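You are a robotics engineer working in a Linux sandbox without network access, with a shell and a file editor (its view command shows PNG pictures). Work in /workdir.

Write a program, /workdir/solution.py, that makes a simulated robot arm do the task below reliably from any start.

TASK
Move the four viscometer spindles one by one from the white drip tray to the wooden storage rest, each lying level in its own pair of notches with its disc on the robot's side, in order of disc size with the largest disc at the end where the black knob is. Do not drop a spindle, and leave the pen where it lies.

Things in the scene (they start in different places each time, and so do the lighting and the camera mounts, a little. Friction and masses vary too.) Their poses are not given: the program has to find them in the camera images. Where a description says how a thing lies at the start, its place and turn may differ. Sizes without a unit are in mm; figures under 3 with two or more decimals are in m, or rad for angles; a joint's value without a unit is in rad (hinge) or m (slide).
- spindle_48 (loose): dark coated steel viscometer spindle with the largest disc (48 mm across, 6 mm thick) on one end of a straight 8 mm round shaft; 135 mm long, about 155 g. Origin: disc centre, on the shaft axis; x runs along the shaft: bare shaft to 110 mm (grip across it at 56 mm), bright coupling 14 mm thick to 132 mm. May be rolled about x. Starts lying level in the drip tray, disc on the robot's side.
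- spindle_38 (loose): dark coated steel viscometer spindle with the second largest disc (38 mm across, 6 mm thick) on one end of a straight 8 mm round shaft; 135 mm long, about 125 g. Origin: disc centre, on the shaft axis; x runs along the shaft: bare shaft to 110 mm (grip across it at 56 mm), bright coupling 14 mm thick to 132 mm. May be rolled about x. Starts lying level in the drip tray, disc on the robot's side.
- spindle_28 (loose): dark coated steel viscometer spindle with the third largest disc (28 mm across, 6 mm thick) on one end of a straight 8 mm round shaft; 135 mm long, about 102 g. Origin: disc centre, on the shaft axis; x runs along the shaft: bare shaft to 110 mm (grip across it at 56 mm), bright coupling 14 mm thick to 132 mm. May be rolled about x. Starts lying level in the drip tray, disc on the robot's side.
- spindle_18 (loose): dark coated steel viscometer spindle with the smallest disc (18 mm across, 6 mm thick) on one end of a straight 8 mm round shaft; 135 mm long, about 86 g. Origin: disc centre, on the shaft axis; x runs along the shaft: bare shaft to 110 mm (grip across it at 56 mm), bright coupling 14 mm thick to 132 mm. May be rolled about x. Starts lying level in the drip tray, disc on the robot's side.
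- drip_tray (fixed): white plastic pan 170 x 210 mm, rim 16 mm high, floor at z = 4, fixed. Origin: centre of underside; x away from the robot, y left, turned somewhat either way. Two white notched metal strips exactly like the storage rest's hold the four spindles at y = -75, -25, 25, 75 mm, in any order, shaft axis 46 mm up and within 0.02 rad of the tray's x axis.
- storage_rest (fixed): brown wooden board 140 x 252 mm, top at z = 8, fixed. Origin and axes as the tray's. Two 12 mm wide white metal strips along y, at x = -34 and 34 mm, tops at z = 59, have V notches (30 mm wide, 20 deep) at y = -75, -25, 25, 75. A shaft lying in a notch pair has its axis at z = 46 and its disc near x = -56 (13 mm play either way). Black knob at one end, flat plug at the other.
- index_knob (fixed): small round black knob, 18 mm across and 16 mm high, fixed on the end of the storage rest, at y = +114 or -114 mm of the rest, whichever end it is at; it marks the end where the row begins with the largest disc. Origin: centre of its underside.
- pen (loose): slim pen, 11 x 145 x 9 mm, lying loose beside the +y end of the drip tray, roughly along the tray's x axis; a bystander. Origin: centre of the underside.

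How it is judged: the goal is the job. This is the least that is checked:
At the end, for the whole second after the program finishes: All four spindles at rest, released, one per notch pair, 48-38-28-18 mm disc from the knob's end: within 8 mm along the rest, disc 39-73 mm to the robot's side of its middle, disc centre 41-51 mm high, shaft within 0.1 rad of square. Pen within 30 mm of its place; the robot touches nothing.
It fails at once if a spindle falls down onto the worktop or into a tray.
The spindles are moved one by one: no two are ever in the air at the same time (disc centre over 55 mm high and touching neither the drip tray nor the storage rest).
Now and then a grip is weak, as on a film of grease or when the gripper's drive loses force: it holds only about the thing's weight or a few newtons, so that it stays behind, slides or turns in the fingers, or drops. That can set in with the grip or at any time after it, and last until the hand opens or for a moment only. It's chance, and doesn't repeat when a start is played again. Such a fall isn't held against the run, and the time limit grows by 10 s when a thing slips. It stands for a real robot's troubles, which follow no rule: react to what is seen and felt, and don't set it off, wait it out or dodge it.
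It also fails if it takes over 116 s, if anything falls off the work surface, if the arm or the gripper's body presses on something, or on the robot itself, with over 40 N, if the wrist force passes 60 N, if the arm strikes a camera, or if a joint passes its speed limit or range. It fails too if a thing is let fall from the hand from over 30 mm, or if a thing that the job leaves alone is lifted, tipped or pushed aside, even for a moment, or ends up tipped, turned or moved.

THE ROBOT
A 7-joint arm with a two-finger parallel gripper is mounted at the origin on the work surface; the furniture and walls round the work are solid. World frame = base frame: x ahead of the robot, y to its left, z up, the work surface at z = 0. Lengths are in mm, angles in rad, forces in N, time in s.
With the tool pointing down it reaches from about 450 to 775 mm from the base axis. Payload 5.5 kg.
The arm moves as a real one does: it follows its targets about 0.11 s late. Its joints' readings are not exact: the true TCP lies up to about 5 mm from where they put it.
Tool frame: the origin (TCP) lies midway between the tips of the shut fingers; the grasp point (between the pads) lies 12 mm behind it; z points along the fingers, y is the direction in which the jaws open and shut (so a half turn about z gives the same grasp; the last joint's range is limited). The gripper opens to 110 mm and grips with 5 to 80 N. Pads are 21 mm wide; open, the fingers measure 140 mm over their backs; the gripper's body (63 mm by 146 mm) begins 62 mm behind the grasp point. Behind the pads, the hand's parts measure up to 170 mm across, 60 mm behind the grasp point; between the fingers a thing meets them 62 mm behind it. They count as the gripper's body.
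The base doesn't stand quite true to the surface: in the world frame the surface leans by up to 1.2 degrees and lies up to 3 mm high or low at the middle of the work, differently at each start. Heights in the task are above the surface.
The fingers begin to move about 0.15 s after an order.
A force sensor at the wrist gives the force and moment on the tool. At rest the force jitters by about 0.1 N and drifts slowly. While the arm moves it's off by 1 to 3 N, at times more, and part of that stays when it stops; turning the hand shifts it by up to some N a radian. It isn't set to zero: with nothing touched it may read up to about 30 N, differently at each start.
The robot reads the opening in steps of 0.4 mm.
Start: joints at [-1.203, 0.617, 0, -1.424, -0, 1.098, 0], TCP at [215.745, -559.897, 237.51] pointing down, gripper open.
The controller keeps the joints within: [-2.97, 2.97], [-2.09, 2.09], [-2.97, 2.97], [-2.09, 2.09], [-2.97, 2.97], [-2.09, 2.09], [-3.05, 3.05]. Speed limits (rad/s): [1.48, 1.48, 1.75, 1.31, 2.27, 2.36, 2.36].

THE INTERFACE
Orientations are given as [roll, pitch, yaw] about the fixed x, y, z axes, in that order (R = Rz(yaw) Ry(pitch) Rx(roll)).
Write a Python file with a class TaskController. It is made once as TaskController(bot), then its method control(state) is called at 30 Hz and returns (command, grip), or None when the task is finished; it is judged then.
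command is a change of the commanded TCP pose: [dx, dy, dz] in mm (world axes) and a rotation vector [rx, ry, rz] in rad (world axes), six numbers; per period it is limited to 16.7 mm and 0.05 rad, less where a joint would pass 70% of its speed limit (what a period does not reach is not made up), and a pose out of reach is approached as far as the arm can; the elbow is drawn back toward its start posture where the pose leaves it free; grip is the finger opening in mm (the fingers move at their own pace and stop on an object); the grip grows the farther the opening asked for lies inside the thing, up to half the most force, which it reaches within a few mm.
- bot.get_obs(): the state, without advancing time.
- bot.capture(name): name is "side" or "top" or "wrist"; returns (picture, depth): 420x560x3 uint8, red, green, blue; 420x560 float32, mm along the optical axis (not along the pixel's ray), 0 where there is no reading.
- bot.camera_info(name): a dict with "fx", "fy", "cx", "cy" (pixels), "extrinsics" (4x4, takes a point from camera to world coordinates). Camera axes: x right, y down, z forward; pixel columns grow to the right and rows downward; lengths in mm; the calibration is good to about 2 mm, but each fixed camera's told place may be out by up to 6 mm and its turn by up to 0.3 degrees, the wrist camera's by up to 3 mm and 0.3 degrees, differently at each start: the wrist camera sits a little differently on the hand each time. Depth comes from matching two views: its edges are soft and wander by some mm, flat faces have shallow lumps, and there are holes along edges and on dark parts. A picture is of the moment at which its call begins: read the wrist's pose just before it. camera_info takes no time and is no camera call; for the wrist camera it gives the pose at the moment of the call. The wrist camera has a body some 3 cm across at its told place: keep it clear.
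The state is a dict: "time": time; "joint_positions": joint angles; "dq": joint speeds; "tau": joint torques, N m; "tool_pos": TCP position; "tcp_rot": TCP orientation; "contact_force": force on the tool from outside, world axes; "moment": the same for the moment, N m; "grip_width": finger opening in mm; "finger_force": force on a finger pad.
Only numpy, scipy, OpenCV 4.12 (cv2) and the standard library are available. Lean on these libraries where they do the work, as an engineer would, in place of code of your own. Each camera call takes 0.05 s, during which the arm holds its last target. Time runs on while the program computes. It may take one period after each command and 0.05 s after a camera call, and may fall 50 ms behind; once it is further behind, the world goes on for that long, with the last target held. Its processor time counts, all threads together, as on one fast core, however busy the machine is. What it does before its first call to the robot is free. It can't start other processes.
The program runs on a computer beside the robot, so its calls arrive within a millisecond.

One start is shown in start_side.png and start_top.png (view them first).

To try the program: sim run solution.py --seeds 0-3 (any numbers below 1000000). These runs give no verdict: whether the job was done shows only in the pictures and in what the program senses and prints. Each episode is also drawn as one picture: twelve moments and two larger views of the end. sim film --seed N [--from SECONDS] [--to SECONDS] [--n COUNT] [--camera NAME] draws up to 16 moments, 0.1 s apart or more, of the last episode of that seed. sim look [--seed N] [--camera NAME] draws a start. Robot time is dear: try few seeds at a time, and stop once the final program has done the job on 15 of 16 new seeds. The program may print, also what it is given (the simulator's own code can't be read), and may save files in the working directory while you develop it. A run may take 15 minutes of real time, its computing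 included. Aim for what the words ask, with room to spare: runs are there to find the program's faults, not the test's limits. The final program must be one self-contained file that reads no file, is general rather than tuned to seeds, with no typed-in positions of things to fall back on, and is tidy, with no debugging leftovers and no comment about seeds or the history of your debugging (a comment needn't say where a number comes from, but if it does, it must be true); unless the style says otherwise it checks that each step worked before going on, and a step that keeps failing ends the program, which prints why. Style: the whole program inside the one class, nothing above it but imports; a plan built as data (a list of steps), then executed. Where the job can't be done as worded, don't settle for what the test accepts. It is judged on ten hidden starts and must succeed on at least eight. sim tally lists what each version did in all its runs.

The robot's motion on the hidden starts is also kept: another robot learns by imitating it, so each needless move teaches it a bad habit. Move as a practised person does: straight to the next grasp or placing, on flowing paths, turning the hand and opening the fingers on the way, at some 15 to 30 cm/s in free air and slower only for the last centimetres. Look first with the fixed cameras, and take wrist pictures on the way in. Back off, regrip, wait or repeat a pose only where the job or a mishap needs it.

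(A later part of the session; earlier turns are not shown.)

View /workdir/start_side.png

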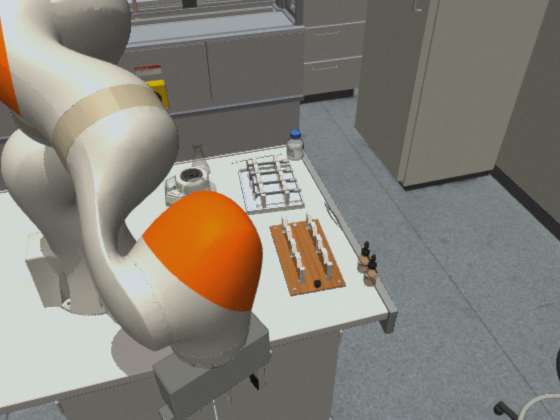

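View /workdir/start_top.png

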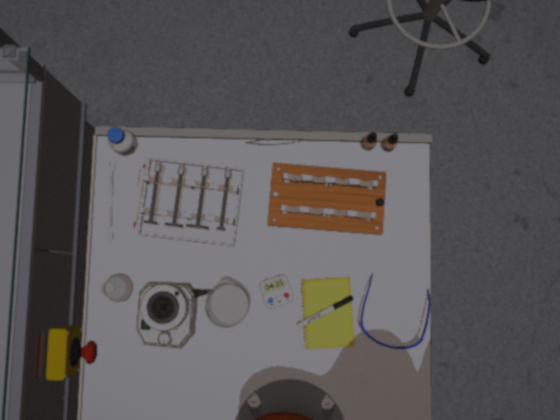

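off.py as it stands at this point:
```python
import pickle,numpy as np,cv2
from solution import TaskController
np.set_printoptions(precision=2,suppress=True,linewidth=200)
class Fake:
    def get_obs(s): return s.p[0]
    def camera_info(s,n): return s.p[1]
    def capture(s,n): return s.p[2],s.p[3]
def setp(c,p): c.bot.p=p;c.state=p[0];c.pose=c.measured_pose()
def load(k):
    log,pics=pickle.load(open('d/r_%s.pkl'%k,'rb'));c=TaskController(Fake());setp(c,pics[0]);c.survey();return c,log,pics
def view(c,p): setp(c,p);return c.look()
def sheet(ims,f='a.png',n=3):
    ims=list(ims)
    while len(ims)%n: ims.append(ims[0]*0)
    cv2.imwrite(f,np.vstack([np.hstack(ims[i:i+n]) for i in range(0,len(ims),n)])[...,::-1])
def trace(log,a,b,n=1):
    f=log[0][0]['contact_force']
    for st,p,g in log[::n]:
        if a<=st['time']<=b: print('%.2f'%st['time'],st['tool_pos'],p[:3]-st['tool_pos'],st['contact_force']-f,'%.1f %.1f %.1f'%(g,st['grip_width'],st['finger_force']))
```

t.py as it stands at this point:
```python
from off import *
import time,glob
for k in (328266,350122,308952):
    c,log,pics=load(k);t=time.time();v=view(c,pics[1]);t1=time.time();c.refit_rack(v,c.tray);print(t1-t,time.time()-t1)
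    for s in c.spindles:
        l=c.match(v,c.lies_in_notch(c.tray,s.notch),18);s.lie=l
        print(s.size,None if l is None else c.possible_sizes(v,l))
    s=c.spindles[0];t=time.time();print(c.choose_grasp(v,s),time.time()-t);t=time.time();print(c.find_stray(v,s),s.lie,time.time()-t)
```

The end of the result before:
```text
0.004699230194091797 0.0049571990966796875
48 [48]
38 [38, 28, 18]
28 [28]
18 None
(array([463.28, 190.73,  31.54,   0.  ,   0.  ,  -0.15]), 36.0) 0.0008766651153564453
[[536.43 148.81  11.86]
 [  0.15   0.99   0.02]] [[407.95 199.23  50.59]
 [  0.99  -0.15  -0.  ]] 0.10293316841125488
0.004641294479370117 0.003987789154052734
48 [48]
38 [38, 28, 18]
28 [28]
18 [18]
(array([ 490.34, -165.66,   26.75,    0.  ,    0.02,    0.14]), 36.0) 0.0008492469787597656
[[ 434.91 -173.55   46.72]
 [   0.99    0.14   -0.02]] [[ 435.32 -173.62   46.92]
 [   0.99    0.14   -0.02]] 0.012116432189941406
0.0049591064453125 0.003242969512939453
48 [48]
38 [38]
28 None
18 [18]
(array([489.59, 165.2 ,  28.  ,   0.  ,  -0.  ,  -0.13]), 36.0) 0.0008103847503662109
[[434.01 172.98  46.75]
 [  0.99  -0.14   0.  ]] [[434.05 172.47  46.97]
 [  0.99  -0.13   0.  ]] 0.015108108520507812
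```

```bash
cd /workdir; rm -f d/r_*; cat solution.py dev_tail.py > dev.py; sim run dev.py --seeds 0-3; cat d/r_350122.txt; grep -h -B1 -A1 "none" d/r_*.txt
```

```text
seed 0: ran (28.9 s, 0.17 s of it while the program computed)
  peaks (forces smoothed over 0.04 s; joint_speed as a share of its limit): {'wrist_N': 5.3, 'joint_speed': 0.41}
  printed:
    All four spindles lie in the storage rest.
    d/r_328266
seed 1: ran (29.08 s, 0.1 s of it while the program computed)
  peaks (forces smoothed over 0.04 s; joint_speed as a share of its limit): {'wrist_N': 11.81, 'joint_speed': 0.37}
  printed:
    All four spindles lie in the storage rest.
    d/r_350122
seed 2: ran (30.21 s, 0.09 s of it while the program computed)
  peaks (forces smoothed over 0.04 s; joint_speed as a share of its limit): {'wrist_N': 9.34, 'joint_speed': 0.37}
  printed:
    All four spindles lie in the storage rest.
    d/r_308952
seed 3: ran (31.87 s, 0.08 s of it while the program computed)
  peaks (forces smoothed over 0.04 s; joint_speed as a share of its limit): {'wrist_N': 13.65, 'joint_speed': 0.39}
  printed:
    23.8 s, lift, 18 mm spindle: it is sliding in the fingers.
    All four spindles lie in the storage rest.
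    d/r_301653
seed 0 drawn, picture: /workdir/pics/film_15_0.png
seed 1 drawn, picture: /workdir/pics/film_15_1.png
seed 2 drawn, picture: /workdir/pics/film_15_2.png
seed 3 drawn, picture: /workdir/pics/film_15_3.png
4 run
0.00 == reach 48
2.25 cal [ 0.3  -1.4  -1.65]
2.25 rack 4.0 [  0.86 -11.07   2.74] [-0.6   0.52  0.07]
2.33 pic 1 match 17 4.0 18 [51  0] [-58.08 -25.17  45.64] [100.     0.32  -0.06]
2.33 sizes [48]
2.33 grasp [ 490.3  -165.75   26.68    0.      0.02    0.14] 36.0 [-56.  -0.  19.]
3.20 == grasp 48
3.60 == lift 48
4.00 pic 2 match 1 hand 48 [22  0] [-55.72  -0.12  19.33] [100.     0.56   0.33]
4.00 == carry 48
4.48 pic 3 match 1 hand 48 [22  0] [-55.15   0.13  19.51] [100.     0.25   0.1 ]
4.97 pic 4 match 1 hand 48 [21  0] [-55.03  -0.24  19.06] [100.     0.58   0.55]
5.55 pic 5 match 1 hand 48 [22  0] [-55.3    0.15  19.3 ] [100.     0.2    0.25]
5.63 rack 8.0 [ 3.    2.11 -1.24] [-0.71  0.24 -0.74]
5.63 == lay 48
6.90 == withdraw 48
7.27 pic 6 match 17 8.0 48 [33  0] [-55.19 -74.5   45.85] [100.    -0.35  -0.1 ]
7.27 == reach 38
8.38 rack 4.0 [0.85 0.36 0.34] [ 0.19 -0.08  0.26]
8.47 pic 7 match 17 4.0 18 [43  0] [-53.13  24.41  45.88] [100.     0.48  -0.21]
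8.47 sizes [38]
8.47 grasp [ 488.95 -115.49   27.04    0.      0.02    0.15] 36.0 [-56.  -0.  19.]
9.33 == grasp 38
9.73 == lift 38
10.10 pic 8 match 1 hand 38 [22  0] [-55.28  -0.33  18.84] [100.     0.64   0.17]
10.10 == carry 38
10.58 pic 9 match 1 hand 38 [22  0] [-55.1    0.5   18.86] [100.    -0.25   0.13]
11.07 pic 10 match 1 hand 38 [22  0] [-55.15   0.32  19.02] [100.     0.05   0.04]
11.68 pic 11 match 1 hand 38 [21  0] [-54.72   0.12  19.35] [100.     0.22  -0.38]
11.77 rack 8.0 [-0.14  0.4   0.31] [ 0.1   0.2  -0.08]
11.77 == lay 38
12.97 == withdraw 38
13.33 pic 12 match 17 8.0 38 [33  0] [-55.36 -24.75  45.78] [100.    -0.31   0.03]
13.33 == reach 28
14.48 rack 4.0 [ 0.25  0.13 -0.05] [ 0.   -0.15 -0.03]
14.57 pic 13 match 17 4.0 18 [36  0] [-58.34  74.51  45.62] [100.     0.5    0.03]
14.57 sizes [28, 18]
14.57 grasp [476.88 -66.47  26.97   0.     0.02   0.15] 36.0 [-56.  -0.  19.]
15.43 == grasp 28
15.83 == lift 28
16.20 pic 14 match 1 hand 28 [22  0] [-55.17   0.19  19.5 ] [100.     0.08  -0.58]
16.20 == carry 28
16.68 pic 15 match 1 hand 28 [22  0] [-55.14   0.44  19.52] [100.    -0.13  -0.62]
17.17 pic 16 match 1 hand 28 [22  0] [-55.48  -0.78  19.55] [99.99  0.93 -0.55]
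17.78 pic 17 match 1 hand 28 [22  0] [-55.29  -0.5   19.34] [100.     0.76  -0.37]
17.87 rack 8.0 [0.42 0.16 0.1 ] [ 0.11 -0.31 -0.15]
17.87 == lay 28
19.10 == withdraw 28
19.47 pic 18 match 17 8.0 28 [33  0] [-56.14  25.05  46.  ] [100.    -0.02  -0.33]
19.47 == reach 18
21.35 rack 4.0 [-0.91 -0.24  0.05] [-0.13  0.2   0.12]
21.43 pic 19 match 17 4.0 18 [41  0] [-57.09 -75.1   45.73] [100.     0.21  -0.14]
21.43 sizes [18]
21.43 grasp [ 498.71 -214.84   27.05    0.      0.02    0.15] 36.0 [-56.   0.  19.]
22.30 == grasp 18
22.70 == lift 18
23.07 pic 20 match 1 hand 18 [22  0] [-55.48   0.43  19.04] [100.    -0.03  -0.02]
23.07 == carry 18
23.55 pic 21 match 1 hand 18 [22  0] [-55.24  -0.16  19.21] [100.     0.56  -0.14]
24.03 pic 22 match 1 hand 18 [22  0] [-55.27  -0.18  19.5 ] [100.     0.45  -0.45]
24.52 pic 23 match 1 hand 18 [22  0] [-55.36   0.06  19.21] [100.     0.24  -0.14]
25.00 pic 24 match 1 hand 18 [22  0] [-55.46   0.07  19.61] [100.     0.31  -0.53]
25.58 pic 25 match 1 hand 18 [22  0] [-54.88   0.05  19.48] [100.     0.24  -0.45]
25.67 rack 8.0 [0.13 0.09 0.15] [-0.02 -0.03 -0.37]
25.67 == lay 18
26.87 == withdraw 18
27.23 pic 26 match 17 8.0 18 [33  0] [-54.84  75.28  46.29] [100.    -0.14  -0.65]
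23.43 == lift 18
23.80 pic 23 match none 1
23.80 pic 23 match 3542 hand 18 [24  0] [-55.59   0.61   2.44] [100.    -0.22   0.74]
```

View /workdir/pics/film_15_3.png

```bash
cd /workdir; tail -n 28 d/r_301653.txt; cat > t.py <<'E'
from off import *
import glob
c,log,pics=load(350122)
print([int(np.linalg.norm(b[0]['tool_pos']-a[0]['tool_pos'])/(b[0]['time']-a[0]['time'])) for a,b in zip(log[:260],log[1:261])])
c,log,pics=load(301653);trace(log,23.3,26,3)
for f in glob.glob('d/r_*.pkl'):
    c,log,pics=load(f[4:-4]);v=view(c,pics[1]);c.refit_rack(v,c.tray)
    print('img',np.percentile(v.grey[v.valid],[10,20,50,90]))
    for s in c.spindles:
        l=c.match(v,c.lies_in_notch(c.tray,s.notch),18)
        if l is None: continue
        P=v.cloud[v.sure];g=v.grey[v.sure];m=(c.spindle_gap(P,l,s.size)<1)&((P-l[0])@l[1]<108)&((P-l[0])@l[1]>5)
        print(np.percentile(g[m],[10,25,50,75,90]))
E
python3 t.py
```

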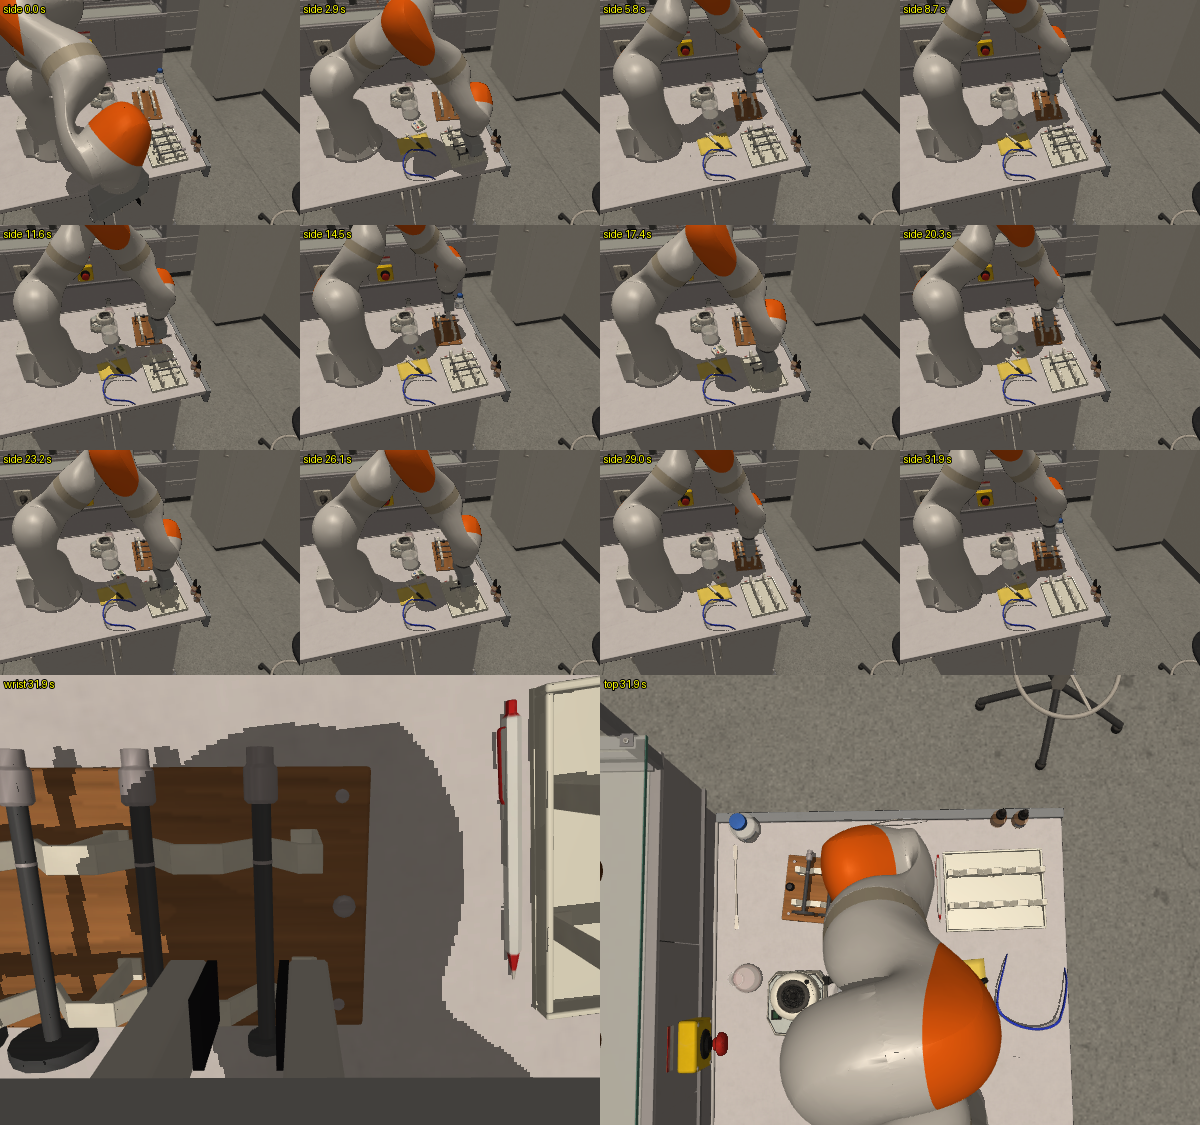

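```text
20.43 == withdraw 28
20.80 pic 21 match 17 8.0 28 [33  0] [-55.03 -24.97  45.95] [100.     0.14  -0.1 ]
20.80 == reach 18
22.05 rack 4.0 [ 0.03  0.05 -0.01] [ 0.01  0.02 -0.16]
22.13 pic 22 match 17 4.0 18 [28  0] [-57.92  24.65  45.98] [100.     0.35  -0.31]
22.13 sizes [38, 28, 18]
22.13 grasp [ 481.64 -126.04   22.66    0.     -0.02    0.03] 36.0 [-56.   0.  19.]
23.03 == grasp 18
23.43 == lift 18
23.80 pic 23 match none 1
23.80 pic 23 match 3542 hand 18 [24  0] [-55.59   0.61   2.44] [100.    -0.22   0.74]
24.48 == search 18
25.32 pic 24 match 90 4.0 18 [58  0] [-58.43  25.06  45.73] [100.    -0.21  -0.08]
25.32 == reach 18
25.32 pic 25 match 17 4.0 18 [57  0] [-58.57  25.15  45.6 ] [100.    -0.28   0.06]
25.32 sizes [18]
25.32 grasp [ 481.06 -125.9    22.48    0.     -0.02    0.02] 36.0 [-56.   0.  19.]
26.38 == grasp 18
26.78 == lift 18
27.15 pic 26 match 1 hand 18 [23  0] [-54.35   0.32  19.4 ] [100.     0.07  -0.25]
27.15 == carry 18
27.63 pic 27 match 1 hand 18 [22  0] [-54.44   0.94  19.89] [100.    -0.56  -0.76]
28.12 pic 28 match 1 hand 18 [21  0] [-54.42   0.62  19.77] [100.    -0.25  -0.68]
28.37 pic 29 match 1 hand 18 [22  0] [-54.16   0.01  19.65] [100.     0.24  -0.52]
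28.45 rack 8.0 [ 0.01 -0.02 -0.1 ] [-0.25  0.01 -0.26]
28.45 == lay 18
29.65 == withdraw 18
30.02 pic 30 match 17 8.0 18 [33  0] [-54.6  -75.39  45.96] [100.     0.49  -0.41]
[0, 0, 3, 10, 23, 46, 75, 110, 148, 181, 208, 230, 241, 248, 253, 255, 255, 257, 257, 257, 257, 258, 256, 258, 257, 257, 258, 257, 257, 257, 257, 257, 257, 258, 257, 256, 258, 256, 258, 257, 256, 257, 258, 256, 258, 257, 256, 256, 258, 256, 257, 258, 257, 257, 257, 256, 257, 257, 256, 257, 257, 253, 248, 213, 135, 123, 97, 66, 49, 68, 93, 117, 137, 152, 163, 170, 173, 175, 173, 165, 152, 133, 111, 89, 73, 59, 49, 41, 33, 24, 16, 10, 6, 2, 2, 0, 0, 0, 0, 0, 4, 0, 0, 0, 1, 6, 14, 29, 48, 70, 93, 114, 132, 146, 151, 117, 135, 136, 117, 97, 92, 103, 129, 156, 179, 196, 208, 210, 164, 204, 239, 242, 235, 227, 223, 222, 219, 219, 220, 220, 215, 165, 205, 239, 242, 234, 227, 223, 221, 220, 220, 219, 218, 219, 215, 210, 181, 114, 105, 91, 70, 58, 62, 81, 102, 124, 142, 154, 158, 155, 143, 126, 106, 84, 71, 57, 49, 40, 32, 25, 16, 11, 8, 8, 7, 7, 7, 7, 6, 4, 0, 2, 1, 1, 0, 0, 1, 2, 7, 18, 35, 56, 82, 107, 133, 153, 169, 141, 176, 200, 194, 180, 168, 167, 176, 196, 216, 234, 245, 251, 255, 257, 259, 258, 259, 259, 259, 259, 259, 259, 259, 260, 258, 260, 260, 258, 256, 250, 215, 136, 125, 108, 92, 83, 93, 109, 126, 141, 156, 166, 174, 178, 179, 176, 170, 155, 136, 114, 91, 72]
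23.33 [ 481.63 -126.06   22.67] [ 0.01  0.02 -0.01] [-0.12  0.01 -0.39] 0.0 11.1 0.0
23.43 [ 481.65 -126.09   22.69] [-0.02  0.05  0.03] [-0.08 -0.82 -0.33] 0.0 7.0 40.0
23.53 [ 481.6  -126.09   22.75] [0.04 0.05 2.3 ] [-0.27 -0.61 -1.35] 0.0 7.0 40.0
23.63 [ 481.51 -126.01   24.38] [ 0.13 -0.03  9.68] [ 0.01 -0.06 -2.33] 0.0 7.8 7.1
23.73 [ 481.47 -126.02   31.17] [ 0.16 -0.02 17.4 ] [-0.17 -0.4  -1.91] 0.0 7.8 2.6
23.88 [ 481.77 -126.12   50.59] [-0.13  0.08 15.53] [0.53 0.36 1.37] 0.0 3.3 0.0
23.98 [ 481.74 -126.1    61.37] [-0.1   0.06  6.64] [-0.35 -0.34  1.26] 0.0 0.4 0.0
24.08 [ 481.82 -126.1    66.79] [-0.18  0.06  1.22] [0.14 0.29 0.44] 0.0 0.4 0.0
24.18 [ 481.7  -126.07   67.83] [-0.06  0.03  0.18] [-0.6   0.08 -0.62] 0.0 0.4 0.0
24.28 [ 481.64 -126.05   67.99] [-0.01  0.01  0.02] [-0.28 -0.08 -0.66] 20.0 0.4 0.0
24.38 [ 481.63 -126.04   68.01] [ 0. -0.  0.] [-0.52  0.33 -0.53] 20.0 0.4 0.0
24.48 [ 481.63 -126.04   68.01] [ 0.01 -0.    0.08] [-0.46  0.06 -0.42] 20.0 14.8 0.0
24.58 [ 481.62 -126.04   68.11] [-0.03 -0.    2.93] [-0.51  0.12 -1.  ] 20.0 19.2 0.0
24.68 [ 481.47 -126.     70.22] [-0.06 -0.05 12.27] [-0.21 -0.34 -1.94] 20.0 20.0 0.0
24.78 [ 481.27 -126.     78.81] [-0.14 -0.05 21.68] [-0.5  -0.07 -2.2 ] 20.0 20.0 0.0
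24.88 [ 481.19 -126.06   94.25] [-0.27 -0.   20.63] [-0.7  -0.05  0.02] 20.0 20.0 0.0
24.98 [ 481.18 -126.12  109.44] [-0.35  0.06 10.79] [-0.65  1.06  0.71] 20.0 20.0 0.0
25.08 [ 481.1  -126.12  117.81] [-0.27  0.06  2.85] [-0.5   0.11  0.79] 36.0 20.0 0.0
25.18 [ 480.96 -126.09  120.2 ] [-0.13  0.02  0.45] [-0.1   0.01  0.2 ] 36.0 20.0 0.0
25.28 [ 480.87 -126.06  120.58] [-0.04 -0.    0.07] [-0.57  0.15 -0.68] 36.0 28.1 0.0
25.48 [ 480.85 -126.07  120.63] [-0.6   0.05 -1.94] [-0.27 -0.31 -0.32] 36.0 35.9 0.0
25.58 [ 480.53 -126.1   119.19] [ -1.04   0.15 -11.2 ] [-0.5   0.08  1.19] 36.0 35.9 0.0
25.68 [ 479.96 -126.05  111.35] [ -0.2    0.11 -20.75] [-0.67 -0.76  2.15] 36.0 35.9 0.0
25.78 [ 479.94 -125.99   96.51] [  0.16   0.06 -23.95] [-0.43  0.09  0.86] 36.0 35.9 0.0
25.88 [ 480.15 -125.97   79.03] [  0.29   0.05 -24.51] [-0.73 -0.07  0.46] 36.0 35.9 0.0
25.98 [ 480.46 -125.96   61.12] [  0.29   0.05 -22.71] [-0.36 -0.62 -1.54] 36.0 35.9 0.0
img [ 73.  92. 112. 215.]
[38.  39.  42.  70.  78.2]
[45. 56. 68. 76. 80.]
[38. 39. 40. 71. 76.]
img [110. 116. 142. 232.]
[39. 40. 42. 43. 46.]
[54.5 69.  82.  87.  97. ]
[40.   52.25 68.5  81.   86.  ]
img [ 89. 109. 132. 198.]
[40. 43. 75. 82. 88.]
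[37. 40. 64. 72. 74.]
[29.  34.  37.  39.  49.8]
[52. 76. 84. 89. 92.]
img [ 70.  96. 172. 204.]
[ 39.  51.  64.  75. 135.]
[ 34.   46.   60.   72.  120.2]
[33.  35.  59.5 71.  85.7]
```

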